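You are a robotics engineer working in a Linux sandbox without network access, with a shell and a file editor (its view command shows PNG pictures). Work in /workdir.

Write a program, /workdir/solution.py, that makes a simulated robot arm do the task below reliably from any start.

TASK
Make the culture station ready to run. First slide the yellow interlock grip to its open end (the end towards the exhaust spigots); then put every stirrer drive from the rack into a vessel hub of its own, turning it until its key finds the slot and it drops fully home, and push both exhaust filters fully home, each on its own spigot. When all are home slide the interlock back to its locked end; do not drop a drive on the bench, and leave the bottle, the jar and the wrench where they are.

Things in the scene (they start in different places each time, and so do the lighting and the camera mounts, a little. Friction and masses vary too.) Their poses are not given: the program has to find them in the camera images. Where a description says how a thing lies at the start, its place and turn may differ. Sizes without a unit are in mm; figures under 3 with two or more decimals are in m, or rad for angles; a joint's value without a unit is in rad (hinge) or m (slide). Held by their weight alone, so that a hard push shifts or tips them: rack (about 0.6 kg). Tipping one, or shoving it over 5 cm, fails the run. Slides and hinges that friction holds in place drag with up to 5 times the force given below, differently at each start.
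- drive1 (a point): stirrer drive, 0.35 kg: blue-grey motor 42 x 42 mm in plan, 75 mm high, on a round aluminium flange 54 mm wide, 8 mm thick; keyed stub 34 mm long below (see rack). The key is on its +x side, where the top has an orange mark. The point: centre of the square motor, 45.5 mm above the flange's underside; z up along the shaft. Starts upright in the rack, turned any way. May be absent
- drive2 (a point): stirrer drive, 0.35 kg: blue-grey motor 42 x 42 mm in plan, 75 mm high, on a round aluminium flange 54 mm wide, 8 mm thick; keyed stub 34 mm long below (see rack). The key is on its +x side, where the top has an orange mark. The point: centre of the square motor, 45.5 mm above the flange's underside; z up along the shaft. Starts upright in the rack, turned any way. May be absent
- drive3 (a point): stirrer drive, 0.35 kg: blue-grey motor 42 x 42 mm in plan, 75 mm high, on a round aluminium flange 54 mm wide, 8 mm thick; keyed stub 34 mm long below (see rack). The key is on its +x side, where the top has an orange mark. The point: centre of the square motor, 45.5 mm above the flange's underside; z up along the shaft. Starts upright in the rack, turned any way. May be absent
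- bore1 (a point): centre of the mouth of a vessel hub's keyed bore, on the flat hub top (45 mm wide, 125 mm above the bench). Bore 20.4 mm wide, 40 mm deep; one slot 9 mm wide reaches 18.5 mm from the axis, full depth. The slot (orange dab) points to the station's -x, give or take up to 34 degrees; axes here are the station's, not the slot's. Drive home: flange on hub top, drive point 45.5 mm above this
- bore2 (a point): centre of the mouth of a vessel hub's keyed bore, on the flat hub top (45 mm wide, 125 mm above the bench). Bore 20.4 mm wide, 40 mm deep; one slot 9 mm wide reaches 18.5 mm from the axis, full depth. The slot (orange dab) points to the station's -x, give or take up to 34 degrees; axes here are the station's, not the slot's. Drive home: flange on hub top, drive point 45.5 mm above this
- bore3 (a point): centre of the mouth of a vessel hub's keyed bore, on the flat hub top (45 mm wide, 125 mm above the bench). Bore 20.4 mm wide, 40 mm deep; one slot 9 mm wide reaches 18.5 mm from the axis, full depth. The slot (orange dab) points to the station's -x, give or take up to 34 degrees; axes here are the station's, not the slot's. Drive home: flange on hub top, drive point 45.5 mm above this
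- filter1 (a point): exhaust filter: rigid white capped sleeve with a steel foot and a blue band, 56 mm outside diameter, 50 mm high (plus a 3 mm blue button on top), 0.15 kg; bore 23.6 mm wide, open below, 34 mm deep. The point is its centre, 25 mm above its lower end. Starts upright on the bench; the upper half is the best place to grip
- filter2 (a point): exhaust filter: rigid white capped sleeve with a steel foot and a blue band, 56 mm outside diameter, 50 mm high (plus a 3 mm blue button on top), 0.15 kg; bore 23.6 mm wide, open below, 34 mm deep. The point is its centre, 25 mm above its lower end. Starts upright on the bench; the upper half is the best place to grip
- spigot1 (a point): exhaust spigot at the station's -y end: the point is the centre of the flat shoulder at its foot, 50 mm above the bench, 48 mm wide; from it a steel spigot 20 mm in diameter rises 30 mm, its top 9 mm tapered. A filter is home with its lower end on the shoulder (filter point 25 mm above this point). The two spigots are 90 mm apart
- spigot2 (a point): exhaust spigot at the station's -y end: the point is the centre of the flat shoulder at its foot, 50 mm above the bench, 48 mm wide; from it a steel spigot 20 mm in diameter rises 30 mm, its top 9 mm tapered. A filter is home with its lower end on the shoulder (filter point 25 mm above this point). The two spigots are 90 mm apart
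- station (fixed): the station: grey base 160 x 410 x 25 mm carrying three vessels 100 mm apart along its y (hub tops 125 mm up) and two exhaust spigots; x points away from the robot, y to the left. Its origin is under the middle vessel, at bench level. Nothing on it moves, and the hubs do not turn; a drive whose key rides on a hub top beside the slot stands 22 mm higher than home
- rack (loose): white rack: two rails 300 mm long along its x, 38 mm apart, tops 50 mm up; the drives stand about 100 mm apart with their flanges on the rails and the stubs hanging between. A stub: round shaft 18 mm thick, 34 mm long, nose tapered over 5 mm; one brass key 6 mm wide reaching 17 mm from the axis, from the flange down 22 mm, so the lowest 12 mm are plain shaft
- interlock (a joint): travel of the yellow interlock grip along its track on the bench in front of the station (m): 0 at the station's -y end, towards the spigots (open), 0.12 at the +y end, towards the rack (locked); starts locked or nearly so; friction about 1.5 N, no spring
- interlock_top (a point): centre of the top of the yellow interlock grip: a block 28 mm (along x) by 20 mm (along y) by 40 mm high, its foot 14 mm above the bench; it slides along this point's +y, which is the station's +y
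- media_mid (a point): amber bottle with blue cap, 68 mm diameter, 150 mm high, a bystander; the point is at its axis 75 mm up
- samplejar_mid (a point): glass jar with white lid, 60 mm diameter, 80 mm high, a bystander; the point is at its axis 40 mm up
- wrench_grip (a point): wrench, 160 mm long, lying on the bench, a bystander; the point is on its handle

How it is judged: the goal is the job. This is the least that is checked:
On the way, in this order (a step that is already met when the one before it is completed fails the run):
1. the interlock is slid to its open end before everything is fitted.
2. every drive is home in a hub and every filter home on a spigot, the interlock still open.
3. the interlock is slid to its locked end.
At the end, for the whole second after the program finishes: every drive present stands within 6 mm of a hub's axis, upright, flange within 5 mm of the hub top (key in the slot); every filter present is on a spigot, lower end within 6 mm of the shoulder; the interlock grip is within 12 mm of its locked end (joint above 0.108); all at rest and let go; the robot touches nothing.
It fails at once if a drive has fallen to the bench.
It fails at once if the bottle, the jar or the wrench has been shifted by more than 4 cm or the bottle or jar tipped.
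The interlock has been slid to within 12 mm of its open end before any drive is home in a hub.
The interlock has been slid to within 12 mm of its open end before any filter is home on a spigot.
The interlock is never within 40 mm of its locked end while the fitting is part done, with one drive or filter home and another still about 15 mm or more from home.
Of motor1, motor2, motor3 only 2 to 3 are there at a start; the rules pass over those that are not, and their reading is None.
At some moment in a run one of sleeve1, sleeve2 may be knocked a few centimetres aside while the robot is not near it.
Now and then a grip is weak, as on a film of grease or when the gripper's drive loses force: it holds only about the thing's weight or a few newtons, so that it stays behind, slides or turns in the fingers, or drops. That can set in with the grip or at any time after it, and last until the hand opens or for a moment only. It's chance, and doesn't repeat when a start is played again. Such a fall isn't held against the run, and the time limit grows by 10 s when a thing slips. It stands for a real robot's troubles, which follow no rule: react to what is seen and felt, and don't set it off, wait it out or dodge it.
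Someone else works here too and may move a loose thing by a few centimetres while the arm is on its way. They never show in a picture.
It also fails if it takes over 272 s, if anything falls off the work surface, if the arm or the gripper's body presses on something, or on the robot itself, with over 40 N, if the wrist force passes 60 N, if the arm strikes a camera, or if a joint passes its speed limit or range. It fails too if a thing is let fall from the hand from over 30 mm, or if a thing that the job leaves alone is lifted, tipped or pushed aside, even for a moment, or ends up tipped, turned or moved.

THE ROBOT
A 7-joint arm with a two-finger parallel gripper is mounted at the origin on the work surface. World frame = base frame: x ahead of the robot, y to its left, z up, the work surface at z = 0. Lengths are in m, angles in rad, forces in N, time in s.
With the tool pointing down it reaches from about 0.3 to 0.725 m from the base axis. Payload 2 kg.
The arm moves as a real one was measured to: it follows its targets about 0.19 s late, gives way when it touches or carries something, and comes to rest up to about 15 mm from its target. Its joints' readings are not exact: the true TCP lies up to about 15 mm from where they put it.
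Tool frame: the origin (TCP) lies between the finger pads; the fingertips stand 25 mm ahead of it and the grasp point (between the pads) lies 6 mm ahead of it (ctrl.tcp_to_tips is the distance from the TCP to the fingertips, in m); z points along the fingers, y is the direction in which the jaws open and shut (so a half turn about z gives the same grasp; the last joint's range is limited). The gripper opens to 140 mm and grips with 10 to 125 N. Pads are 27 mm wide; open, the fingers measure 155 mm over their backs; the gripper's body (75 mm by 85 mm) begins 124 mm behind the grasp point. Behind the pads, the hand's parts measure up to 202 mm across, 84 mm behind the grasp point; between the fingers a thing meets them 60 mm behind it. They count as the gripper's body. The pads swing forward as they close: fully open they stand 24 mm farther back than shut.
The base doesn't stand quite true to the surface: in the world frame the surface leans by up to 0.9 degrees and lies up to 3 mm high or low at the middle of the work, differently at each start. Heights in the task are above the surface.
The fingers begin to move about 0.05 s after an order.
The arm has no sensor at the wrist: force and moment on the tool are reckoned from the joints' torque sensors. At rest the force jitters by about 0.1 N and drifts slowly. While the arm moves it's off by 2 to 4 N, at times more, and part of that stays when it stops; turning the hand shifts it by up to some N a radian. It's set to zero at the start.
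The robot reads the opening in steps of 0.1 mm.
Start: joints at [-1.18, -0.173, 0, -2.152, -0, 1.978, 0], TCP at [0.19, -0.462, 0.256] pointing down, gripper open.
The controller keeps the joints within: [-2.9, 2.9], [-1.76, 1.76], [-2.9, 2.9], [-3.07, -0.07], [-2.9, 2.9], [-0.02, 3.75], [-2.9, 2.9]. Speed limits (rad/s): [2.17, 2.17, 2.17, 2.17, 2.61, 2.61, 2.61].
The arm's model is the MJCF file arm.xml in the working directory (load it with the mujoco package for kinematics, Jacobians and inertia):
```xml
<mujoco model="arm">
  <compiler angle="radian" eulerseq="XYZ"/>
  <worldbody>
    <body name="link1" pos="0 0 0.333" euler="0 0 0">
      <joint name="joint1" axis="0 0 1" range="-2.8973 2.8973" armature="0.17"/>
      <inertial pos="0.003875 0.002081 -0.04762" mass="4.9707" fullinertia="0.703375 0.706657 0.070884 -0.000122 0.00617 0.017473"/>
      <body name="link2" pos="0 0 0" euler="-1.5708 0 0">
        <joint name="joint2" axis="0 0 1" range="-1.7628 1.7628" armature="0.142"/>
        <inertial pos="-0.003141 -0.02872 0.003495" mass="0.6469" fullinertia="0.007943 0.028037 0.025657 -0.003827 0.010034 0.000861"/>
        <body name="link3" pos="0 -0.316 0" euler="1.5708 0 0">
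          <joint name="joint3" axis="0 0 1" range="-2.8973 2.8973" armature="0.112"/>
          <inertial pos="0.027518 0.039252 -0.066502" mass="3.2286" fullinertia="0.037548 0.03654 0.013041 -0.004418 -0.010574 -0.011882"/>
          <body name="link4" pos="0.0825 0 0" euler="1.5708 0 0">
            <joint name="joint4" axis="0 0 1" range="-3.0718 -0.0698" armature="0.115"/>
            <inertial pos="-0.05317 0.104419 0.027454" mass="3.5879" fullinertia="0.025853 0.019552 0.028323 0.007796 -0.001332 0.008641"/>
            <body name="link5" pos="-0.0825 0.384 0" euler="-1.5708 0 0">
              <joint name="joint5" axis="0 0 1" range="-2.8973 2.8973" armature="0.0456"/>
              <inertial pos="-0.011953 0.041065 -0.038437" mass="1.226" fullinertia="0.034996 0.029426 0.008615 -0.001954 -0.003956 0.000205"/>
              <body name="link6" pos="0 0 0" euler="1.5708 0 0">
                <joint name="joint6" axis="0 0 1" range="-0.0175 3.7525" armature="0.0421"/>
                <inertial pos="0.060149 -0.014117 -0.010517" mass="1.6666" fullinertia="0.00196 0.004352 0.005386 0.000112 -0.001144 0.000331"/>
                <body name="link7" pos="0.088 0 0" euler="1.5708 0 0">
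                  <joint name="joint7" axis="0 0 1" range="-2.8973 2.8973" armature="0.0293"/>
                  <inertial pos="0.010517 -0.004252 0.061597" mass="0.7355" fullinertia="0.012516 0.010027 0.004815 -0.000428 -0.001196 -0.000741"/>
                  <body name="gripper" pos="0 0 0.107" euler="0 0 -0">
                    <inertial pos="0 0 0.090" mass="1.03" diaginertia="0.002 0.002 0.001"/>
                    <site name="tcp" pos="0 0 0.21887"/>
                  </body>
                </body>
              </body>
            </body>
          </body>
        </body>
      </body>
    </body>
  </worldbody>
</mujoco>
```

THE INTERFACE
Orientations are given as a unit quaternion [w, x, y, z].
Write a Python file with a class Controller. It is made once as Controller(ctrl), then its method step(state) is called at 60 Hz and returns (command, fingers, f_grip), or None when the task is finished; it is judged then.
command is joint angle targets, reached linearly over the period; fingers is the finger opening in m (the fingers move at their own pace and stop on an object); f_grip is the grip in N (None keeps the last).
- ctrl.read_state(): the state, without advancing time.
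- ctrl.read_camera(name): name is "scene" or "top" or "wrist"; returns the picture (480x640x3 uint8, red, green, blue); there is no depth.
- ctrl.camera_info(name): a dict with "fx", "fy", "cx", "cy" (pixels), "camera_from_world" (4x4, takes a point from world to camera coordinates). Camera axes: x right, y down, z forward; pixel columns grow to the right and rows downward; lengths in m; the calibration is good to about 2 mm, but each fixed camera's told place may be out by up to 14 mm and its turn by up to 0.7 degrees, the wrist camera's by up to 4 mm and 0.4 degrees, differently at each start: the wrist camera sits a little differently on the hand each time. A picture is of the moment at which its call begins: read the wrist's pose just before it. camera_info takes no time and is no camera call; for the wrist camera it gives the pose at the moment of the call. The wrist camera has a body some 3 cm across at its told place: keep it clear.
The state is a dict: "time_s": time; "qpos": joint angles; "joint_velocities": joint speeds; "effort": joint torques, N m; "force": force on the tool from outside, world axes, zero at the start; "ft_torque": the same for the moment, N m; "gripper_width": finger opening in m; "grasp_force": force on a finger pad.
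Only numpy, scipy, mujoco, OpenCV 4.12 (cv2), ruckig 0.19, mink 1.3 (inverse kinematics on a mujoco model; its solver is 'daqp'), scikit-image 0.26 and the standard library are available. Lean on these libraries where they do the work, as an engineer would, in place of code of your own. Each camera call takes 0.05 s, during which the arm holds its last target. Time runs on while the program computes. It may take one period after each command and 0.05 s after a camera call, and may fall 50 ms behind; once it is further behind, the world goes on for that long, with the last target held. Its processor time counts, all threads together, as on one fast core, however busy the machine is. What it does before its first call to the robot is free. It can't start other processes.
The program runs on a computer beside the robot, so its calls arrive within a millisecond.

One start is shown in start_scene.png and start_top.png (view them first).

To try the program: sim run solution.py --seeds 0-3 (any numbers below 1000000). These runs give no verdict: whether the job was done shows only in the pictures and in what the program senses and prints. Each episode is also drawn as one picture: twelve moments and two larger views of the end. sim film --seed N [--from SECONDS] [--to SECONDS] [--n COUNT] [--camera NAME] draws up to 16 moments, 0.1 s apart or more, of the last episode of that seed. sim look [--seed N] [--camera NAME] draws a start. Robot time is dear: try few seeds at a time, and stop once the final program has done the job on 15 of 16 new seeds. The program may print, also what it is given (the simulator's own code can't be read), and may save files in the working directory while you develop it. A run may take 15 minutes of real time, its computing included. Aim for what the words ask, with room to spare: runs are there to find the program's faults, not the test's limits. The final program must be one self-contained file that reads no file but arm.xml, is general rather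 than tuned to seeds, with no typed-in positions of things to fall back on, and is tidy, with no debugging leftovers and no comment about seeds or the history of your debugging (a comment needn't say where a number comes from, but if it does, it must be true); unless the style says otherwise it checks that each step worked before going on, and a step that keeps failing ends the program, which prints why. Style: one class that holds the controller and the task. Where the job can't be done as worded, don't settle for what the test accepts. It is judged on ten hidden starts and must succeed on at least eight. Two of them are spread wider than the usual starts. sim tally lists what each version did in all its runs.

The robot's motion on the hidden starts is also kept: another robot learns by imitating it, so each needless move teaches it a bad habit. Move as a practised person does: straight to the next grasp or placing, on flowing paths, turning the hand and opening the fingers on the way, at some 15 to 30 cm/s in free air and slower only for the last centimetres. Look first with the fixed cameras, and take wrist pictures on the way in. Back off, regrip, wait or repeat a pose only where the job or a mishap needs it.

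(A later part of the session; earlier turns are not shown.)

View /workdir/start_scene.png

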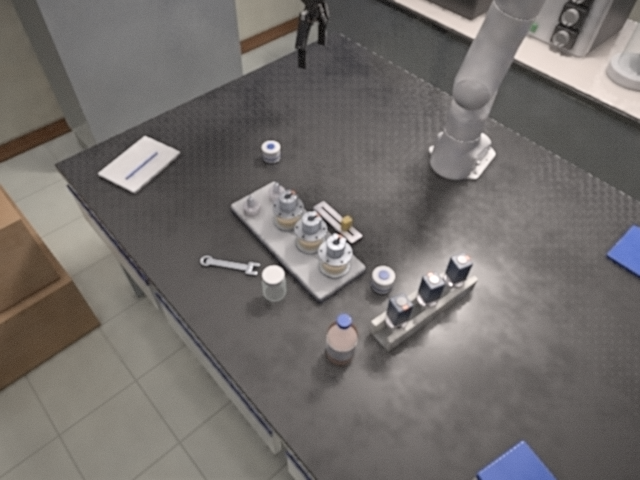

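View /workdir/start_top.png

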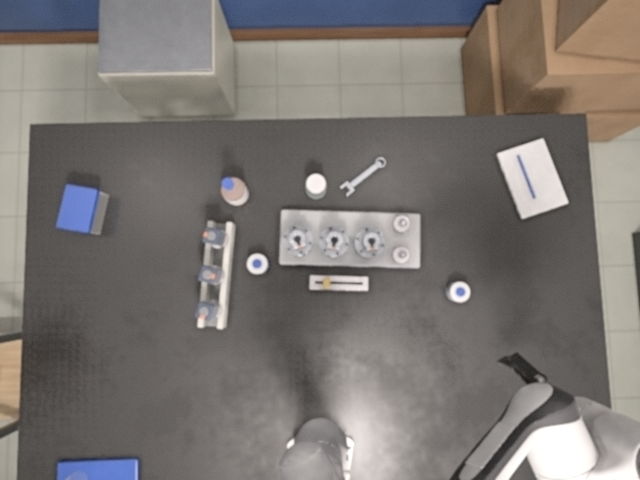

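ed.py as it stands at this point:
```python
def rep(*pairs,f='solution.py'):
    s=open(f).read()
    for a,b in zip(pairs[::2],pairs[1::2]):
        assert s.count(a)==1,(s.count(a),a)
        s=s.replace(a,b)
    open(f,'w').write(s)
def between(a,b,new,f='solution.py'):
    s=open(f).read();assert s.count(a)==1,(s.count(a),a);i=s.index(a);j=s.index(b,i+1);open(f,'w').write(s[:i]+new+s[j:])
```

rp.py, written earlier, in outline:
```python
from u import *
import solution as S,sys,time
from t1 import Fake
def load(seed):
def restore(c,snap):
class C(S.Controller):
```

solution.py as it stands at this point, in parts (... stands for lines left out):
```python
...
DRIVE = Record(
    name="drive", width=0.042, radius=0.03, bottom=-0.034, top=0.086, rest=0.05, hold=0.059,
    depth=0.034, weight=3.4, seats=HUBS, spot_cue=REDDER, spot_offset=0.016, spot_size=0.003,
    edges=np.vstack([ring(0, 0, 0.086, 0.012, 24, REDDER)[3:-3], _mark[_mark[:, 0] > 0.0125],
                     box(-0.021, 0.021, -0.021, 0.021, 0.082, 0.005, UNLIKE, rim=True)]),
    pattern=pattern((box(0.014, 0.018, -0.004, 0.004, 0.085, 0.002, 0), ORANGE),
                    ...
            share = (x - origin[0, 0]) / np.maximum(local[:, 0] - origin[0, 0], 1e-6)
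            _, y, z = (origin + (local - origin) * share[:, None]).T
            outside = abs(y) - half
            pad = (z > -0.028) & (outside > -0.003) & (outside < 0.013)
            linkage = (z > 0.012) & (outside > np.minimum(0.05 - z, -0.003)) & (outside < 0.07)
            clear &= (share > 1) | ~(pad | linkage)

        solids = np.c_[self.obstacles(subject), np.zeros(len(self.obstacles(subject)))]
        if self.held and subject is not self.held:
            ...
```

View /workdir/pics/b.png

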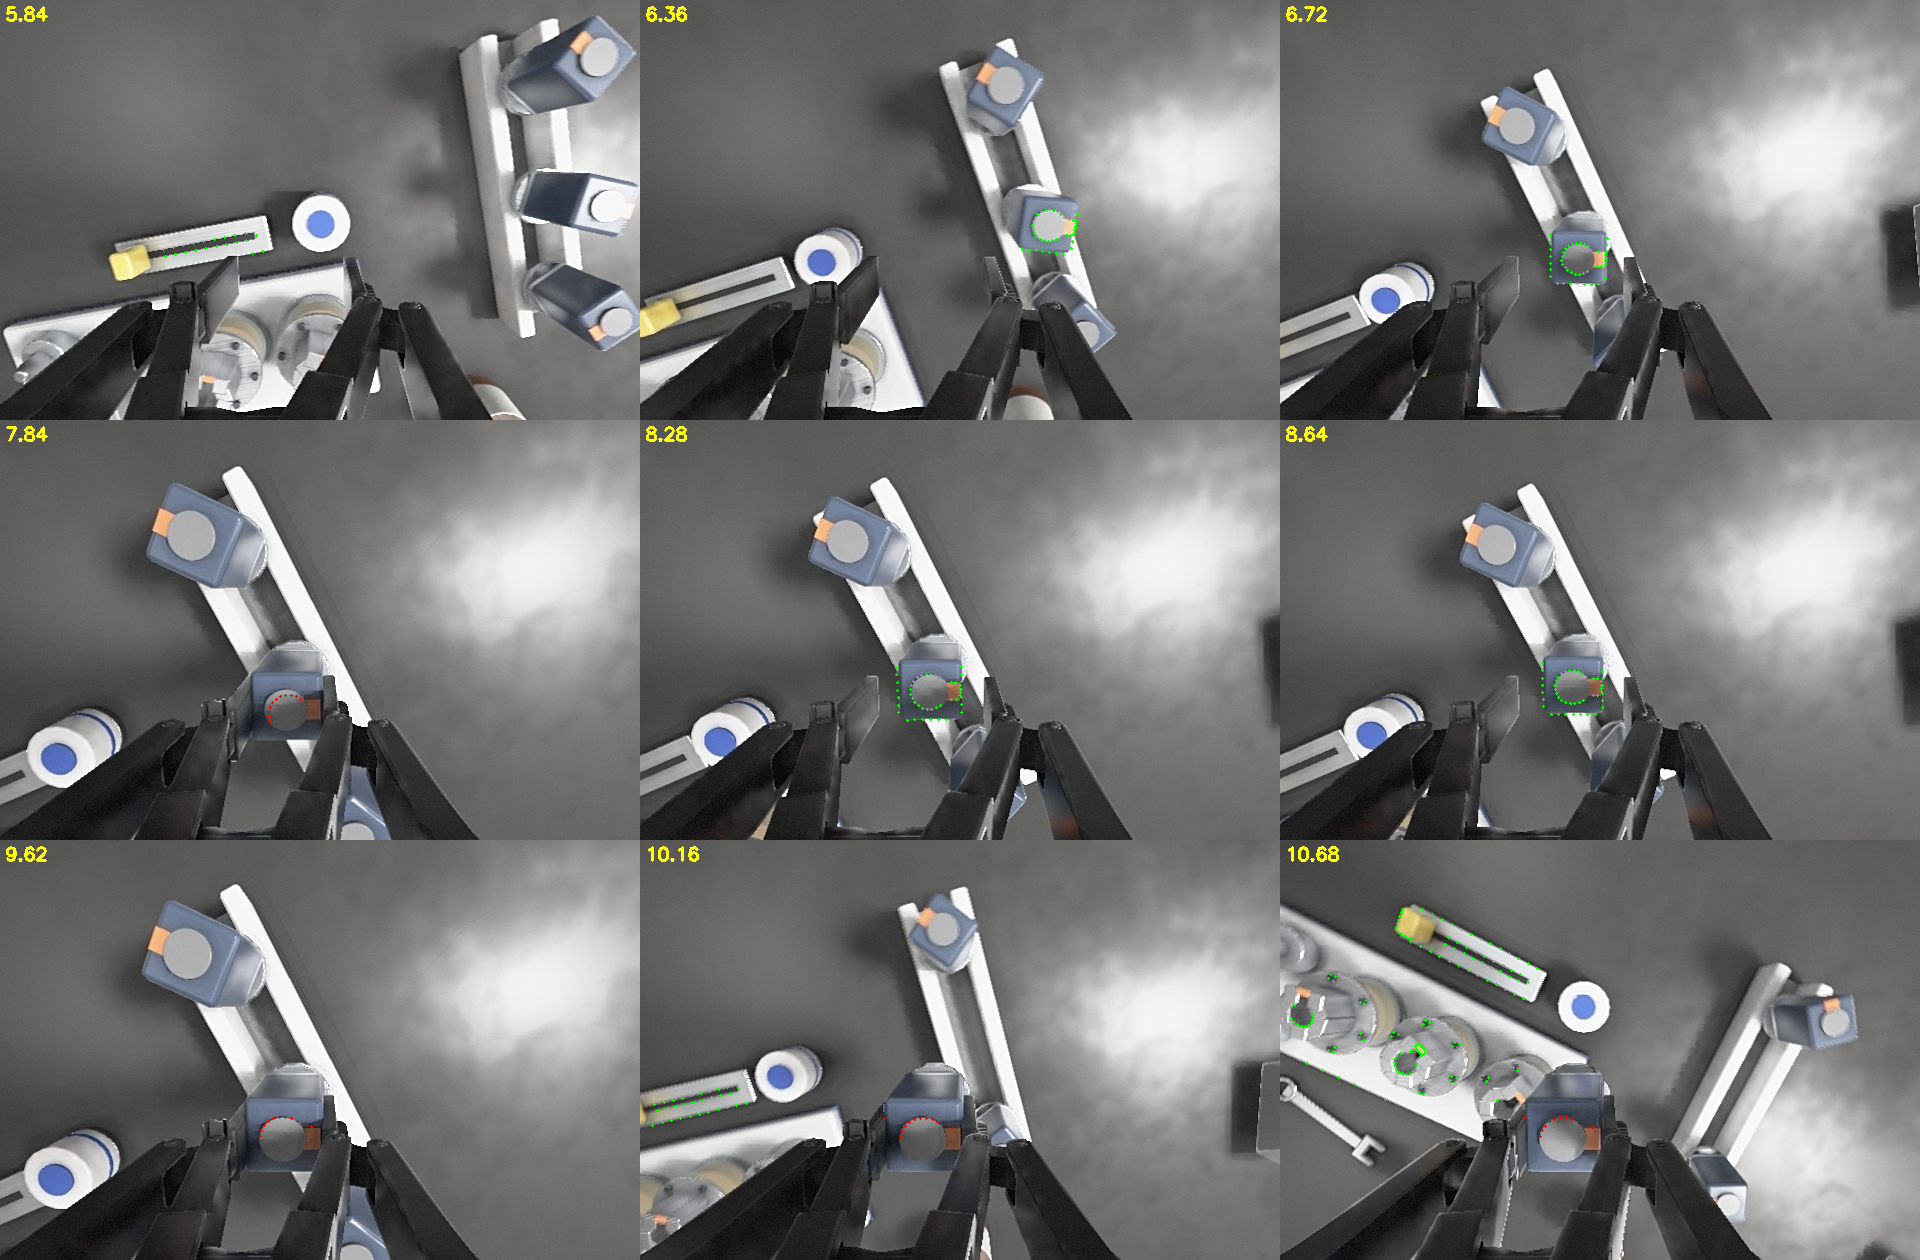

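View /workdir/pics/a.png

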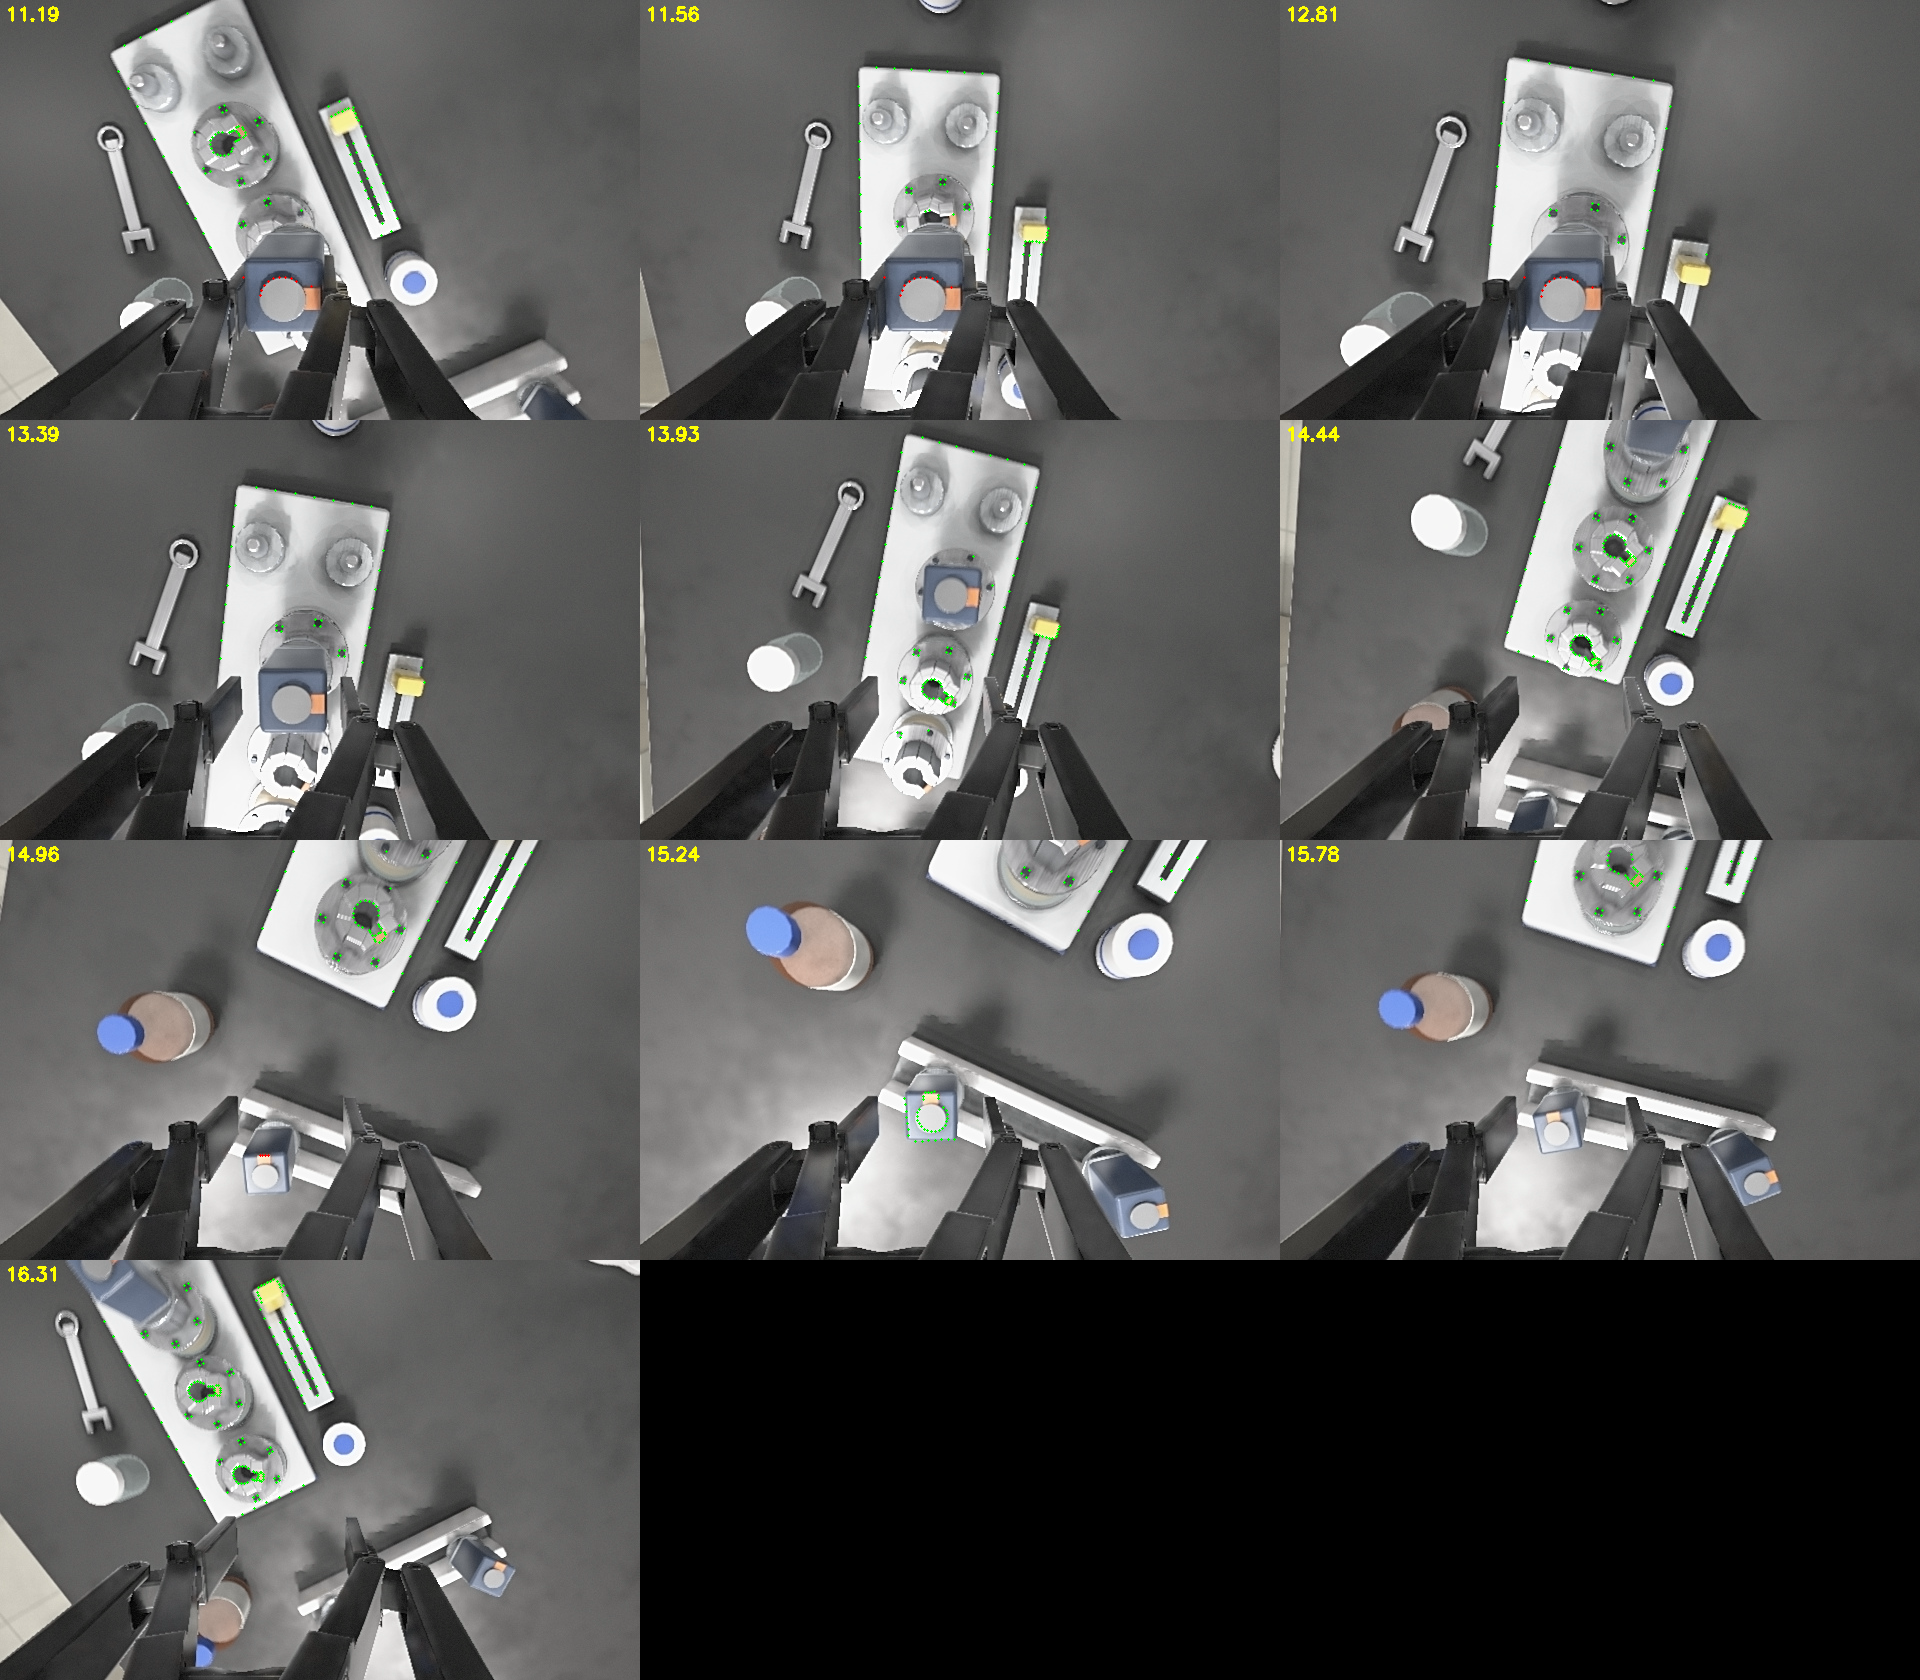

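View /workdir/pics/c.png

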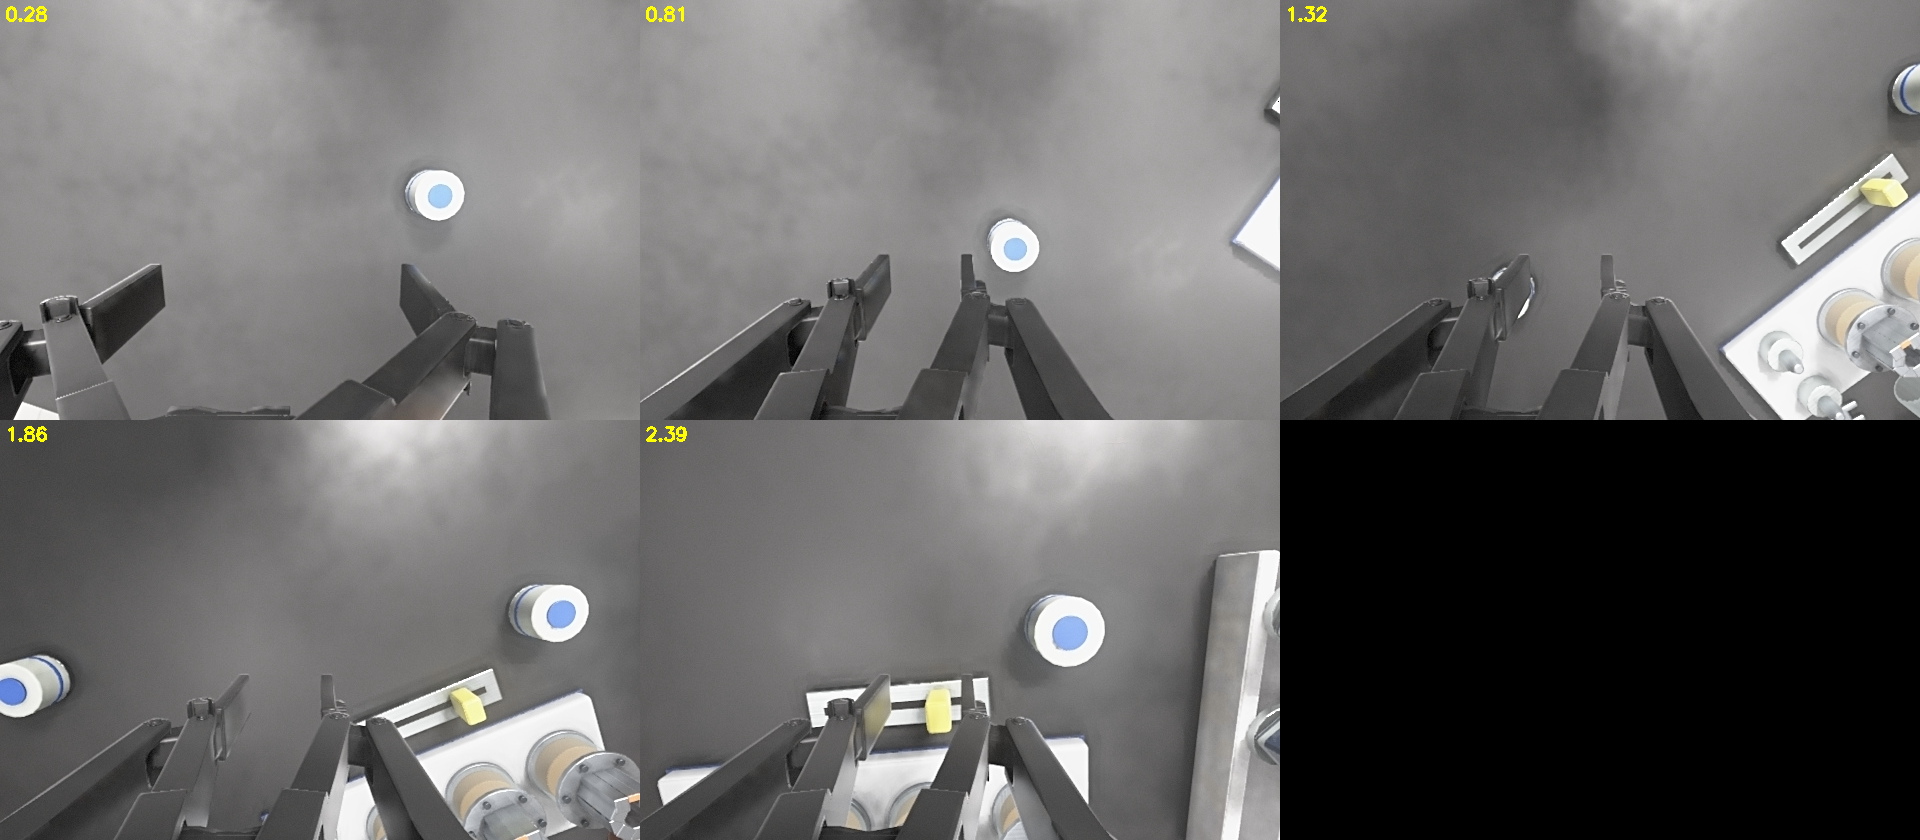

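```bash
cd /workdir; export OMP_NUM_THREADS=1 OPENBLAS_NUM_THREADS=1; python - <<'E'
from ed import *
rep('''            pad = (z > -0.028) & (outside > -0.003) & (outside < 0.013)
            linkage = (z > 0.012) & (outside > np.minimum(0.05 - z, -0.003)) & (outside < 0.07)
            clear &= (share > 1) | ~(pad | linkage)
''','''            pad = (abs(x) < 0.014) & (z > -0.028) & (outside > -0.001) & (outside < 0.011)
            linkage = ((z > 0.04) & (outside < 0.03)
                       & (abs(y) > np.interp(z, [0.05, 0.11], [half - 0.001, 0.012])))
            clear &= (share > 1) | ~(pad | linkage | (z > 0.128))
''','ring(0, 0, 0.086, 0.012, 24, REDDER)','ring(0, 0, 0.086, 0.012, 24, UNLIKE)')
E
cat > pl.py <<'E'
from rp import *
L,P,F,msg=load(sys.argv[1]);t0,t1=map(float,sys.argv[2:4]);L=[l for l in L if t0<=l[0]['time_s']<=t1]
t=np.array([l[0]['time_s'] for l in L]);H=np.array([l[4] for l in L]);R=np.array([l[3] for l in L]);g=lambda k:np.array([l[0][k] for l in L])
X=np.array([fk(q)[:3,3] for q in g('qpos')]);V=np.gradient(X,t,axis=0);tn=np.r_[t[1:]-1/60,t[-1]]
Rd=np.array([np.interp(tn-.09,tn,r) for r in R.T]).T
plot(t,[('hand',H[:,:3]),('yaw',H[:,3]),('err mm',np.clip((H-Rd)[:,:3]*1e3,-12,12)),('ang err',np.clip((H-Rd)[:,3:],-.04,.04)),('v',np.c_[V,np.linalg.norm(V,axis=1)]),('F',g('force')),('w',g('gripper_width')),('gf',g('grasp_force'))],W=1900)
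E
python pl.py 2 0 24
cat > rs.py <<'E'
from rp import *
import collections
ST=collections.defaultdict(list)
class D(S.Controller):
    def match_edges(s,shot,model,blocks,subject=None):
        r=super().match_edges(shot,model,blocks,subject);cam=s.wrist_camera(shot.state);e=model(s.estimate,cam)
        f=np.cross(e[:,3:6],np.linalg.inv(cam.pose)[:3,3]-e[:,:3])[:,2]>0;u=s.visible(shot,cam,e[:,:3],subject)&(f|(e[:,7]==0))
        if u.sum()<15:return r
        ST[blocks[0],subject.kind.name if subject else '','ok',0].append((r,0))
        if not r: print('fail',shot.state['time_s'],blocks,u.sum());return r
        m=(subject.kind.edges if subject else e)[u];e=e[u];p=S.project(cam,e[:,:3]);t=S.project(cam,e[:,:3]+1e-4*e[:,3:6])-p;sc=np.linalg.norm(t,axis=1);n=t[:,::-1]*[1,-1]/sc[:,None]
        o=S.spread(2.5,51);g=S.edge_strength(shot.image,p,n,e[:,6].astype(int),o)
        for mm,gg,k in zip(m,g,sc):ST[blocks[0],subject.kind.name if subject else '','%.4f'%mm[2],tuple(mm[3:5].round().astype(int).tolist()) if not subject and mm[2]<.06 else 0].append((-o[gg.argmax()]*.1/k,gg.max()))
        return r
c=D(Fake(pickle.load(open('d/s0.pkl','rb'))));out=[]
for sd in sys.argv[1:]:
  L,P,F,msg=load(sd)
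  for i,(st,raw,snap,est,res) in enumerate(P):
    tgt=restore(c,snap);c.state=st;shot=S.Record(state=st,image=S.developed(raw));c.digest(shot,tgt)
    if i in(0,1,9,17,18,75):
        cam=c.wrist_camera(st);px=np.mgrid[0:640:6,200:480:6].reshape(2,-1).T;pt=S.back_project(cam,px,cam.hand[2,3]-.03);c.held=None;c.parts=[];im=cv2.convertScaleAbs(raw,alpha=1.6)
        for a in px[~c.visible(shot,cam,pt)]:cv2.circle(im,tuple(a),1,(255,0,0),-1)
        out.append(im)
grid(out[:6],3)
for k in sorted(ST,key=str):
    a=np.array(ST[k],float);print(k,len(a),a[:,0].mean().round(2) if k[2]=='ok' else ('outward mm',np.percentile(a[:,0],[25,50,75]).round(2),'str',np.percentile(a[:,1],[10,50]).round()))
E
python rs.py 2
```

View /workdir/pics/a.png

View /workdir/pics/b.png

```text
('held', 'drive', '0.0820', 0) 181 ('outward mm', array([-1.15, -0.55, -0.16]), 'str', array([ 8., 26.]))
('held', 'drive', '0.0845', 0) 103 ('outward mm', array([-0.1 ,  0.05,  0.16]), 'str', array([29., 38.]))
('held', 'drive', '0.0860', 0) 324 ('outward mm', array([-0.  ,  0.11,  0.28]), 'str', array([17., 43.]))
('held', 'drive', 'ok', 0) 18 1.0
('held', 'filter', '0.0495', 0) 111 ('outward mm', array([-0.24,  0.  ,  0.23]), 'str', array([24., 57.]))
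('held', 'filter', '0.0525', 0) 240 ('outward mm', array([-0.17,  0.06,  0.18]), 'str', array([16., 28.]))
('held', 'filter', 'ok', 0) 10 1.0
('part', 'drive', '0.0820', 0) 249 ('outward mm', array([-2.02, -0.93, -0.15]), 'str', array([17., 35.]))
('part', 'drive', '0.0845', 0) 140 ('outward mm', array([0.07, 0.31, 0.82]), 'str', array([20., 25.]))
('part', 'drive', '0.0860', 0) 287 ('outward mm', array([-0.22,  0.07,  0.3 ]), 'str', array([13., 36.]))
('part', 'drive', 'ok', 0) 18 1.0
('part', 'filter', '0.0495', 0) 153 ('outward mm', array([0.  , 0.18, 0.32]), 'str', array([ 91., 124.]))
('part', 'filter', '0.0525', 0) 187 ('outward mm', array([-0.37, -0.1 ,  0.08]), 'str', array([27., 39.]))
('part', 'filter', 'ok', 0) 8 1.0
('slots', '', '0.0120', (-1, 0)) 47 ('outward mm', array([0.22, 0.53, 0.95]), 'str', array([105., 132.]))
('slots', '', '0.0120', (0, -1)) 315 ('outward mm', array([-0.53, -0.36, -0.13]), 'str', array([ 84., 103.]))
('slots', '', '0.0120', (0, 1)) 362 ('outward mm', array([-0.37, -0.26, -0.12]), 'str', array([ 71., 106.]))
('slots', '', '0.0120', (1, 0)) 39 ('outward mm', array([0.13, 0.36, 0.58]), 'str', array([45., 79.]))
('slots', '', '0.0125', (-1, 0)) 52 ('outward mm', array([-1.01, -0.69, -0.27]), 'str', array([ 89., 112.]))
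('slots', '', '0.0125', (0, -1)) 468 ('outward mm', array([-0.45, -0.23,  0.  ]), 'str', array([ 86., 111.]))
('slots', '', '0.0125', (0, 1)) 466 ('outward mm', array([-0.61, -0.28, -0.  ]), 'str', array([ 84., 103.]))
('slots', '', '0.0125', (1, 0)) 4 ('outward mm', array([0.52, 0.8 , 1.23]), 'str', array([29., 96.]))
('slots', '', '0.0235', (-1, 0)) 110 ('outward mm', array([0.24, 0.98, 1.47]), 'str', array([ 65., 101.]))
('slots', '', '0.0235', (0, -1)) 318 ('outward mm', array([-0.19, -0.  ,  0.12]), 'str', array([71., 88.]))
('slots', '', '0.0235', (0, 1)) 379 ('outward mm', array([-0.29, -0.12, -0.  ]), 'str', array([ 85., 108.]))
('slots', '', '0.0235', (1, 0)) 142 ('outward mm', array([0.  , 0.16, 0.44]), 'str', array([60., 80.]))
('slots', '', '0.0530', (-1, 0)) 66 ('outward mm', array([-0.34,  0.03,  0.35]), 'str', array([17., 25.]))
('slots', '', '0.0530', (0, -1)) 100 ('outward mm', array([-0.41, -0.13,  0.02]), 'str', array([28., 30.]))
('slots', '', '0.0530', (0, 1)) 116 ('outward mm', array([-0.56, -0.2 ,  0.26]), 'str', array([20., 27.]))
('slots', '', '0.0530', (1, 0)) 222 ('outward mm', array([-0.33, -0.  ,  0.13]), 'str', array([27., 30.]))
('slots', '', '0.0880', 0) 1704 ('outward mm', array([-0.26,  0.08,  0.44]), 'str', array([25., 44.]))
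('slots', '', '0.1250', 0) 665 ('outward mm', array([-0.51, -0.09,  0.23]), 'str', array([38., 76.]))
('slots', '', '0.1253', 0) 310 ('outward mm', array([-0.13,  0.19,  0.49]), 'str', array([24., 29.]))
('slots', '', 'ok', 0) 71 1.0
```

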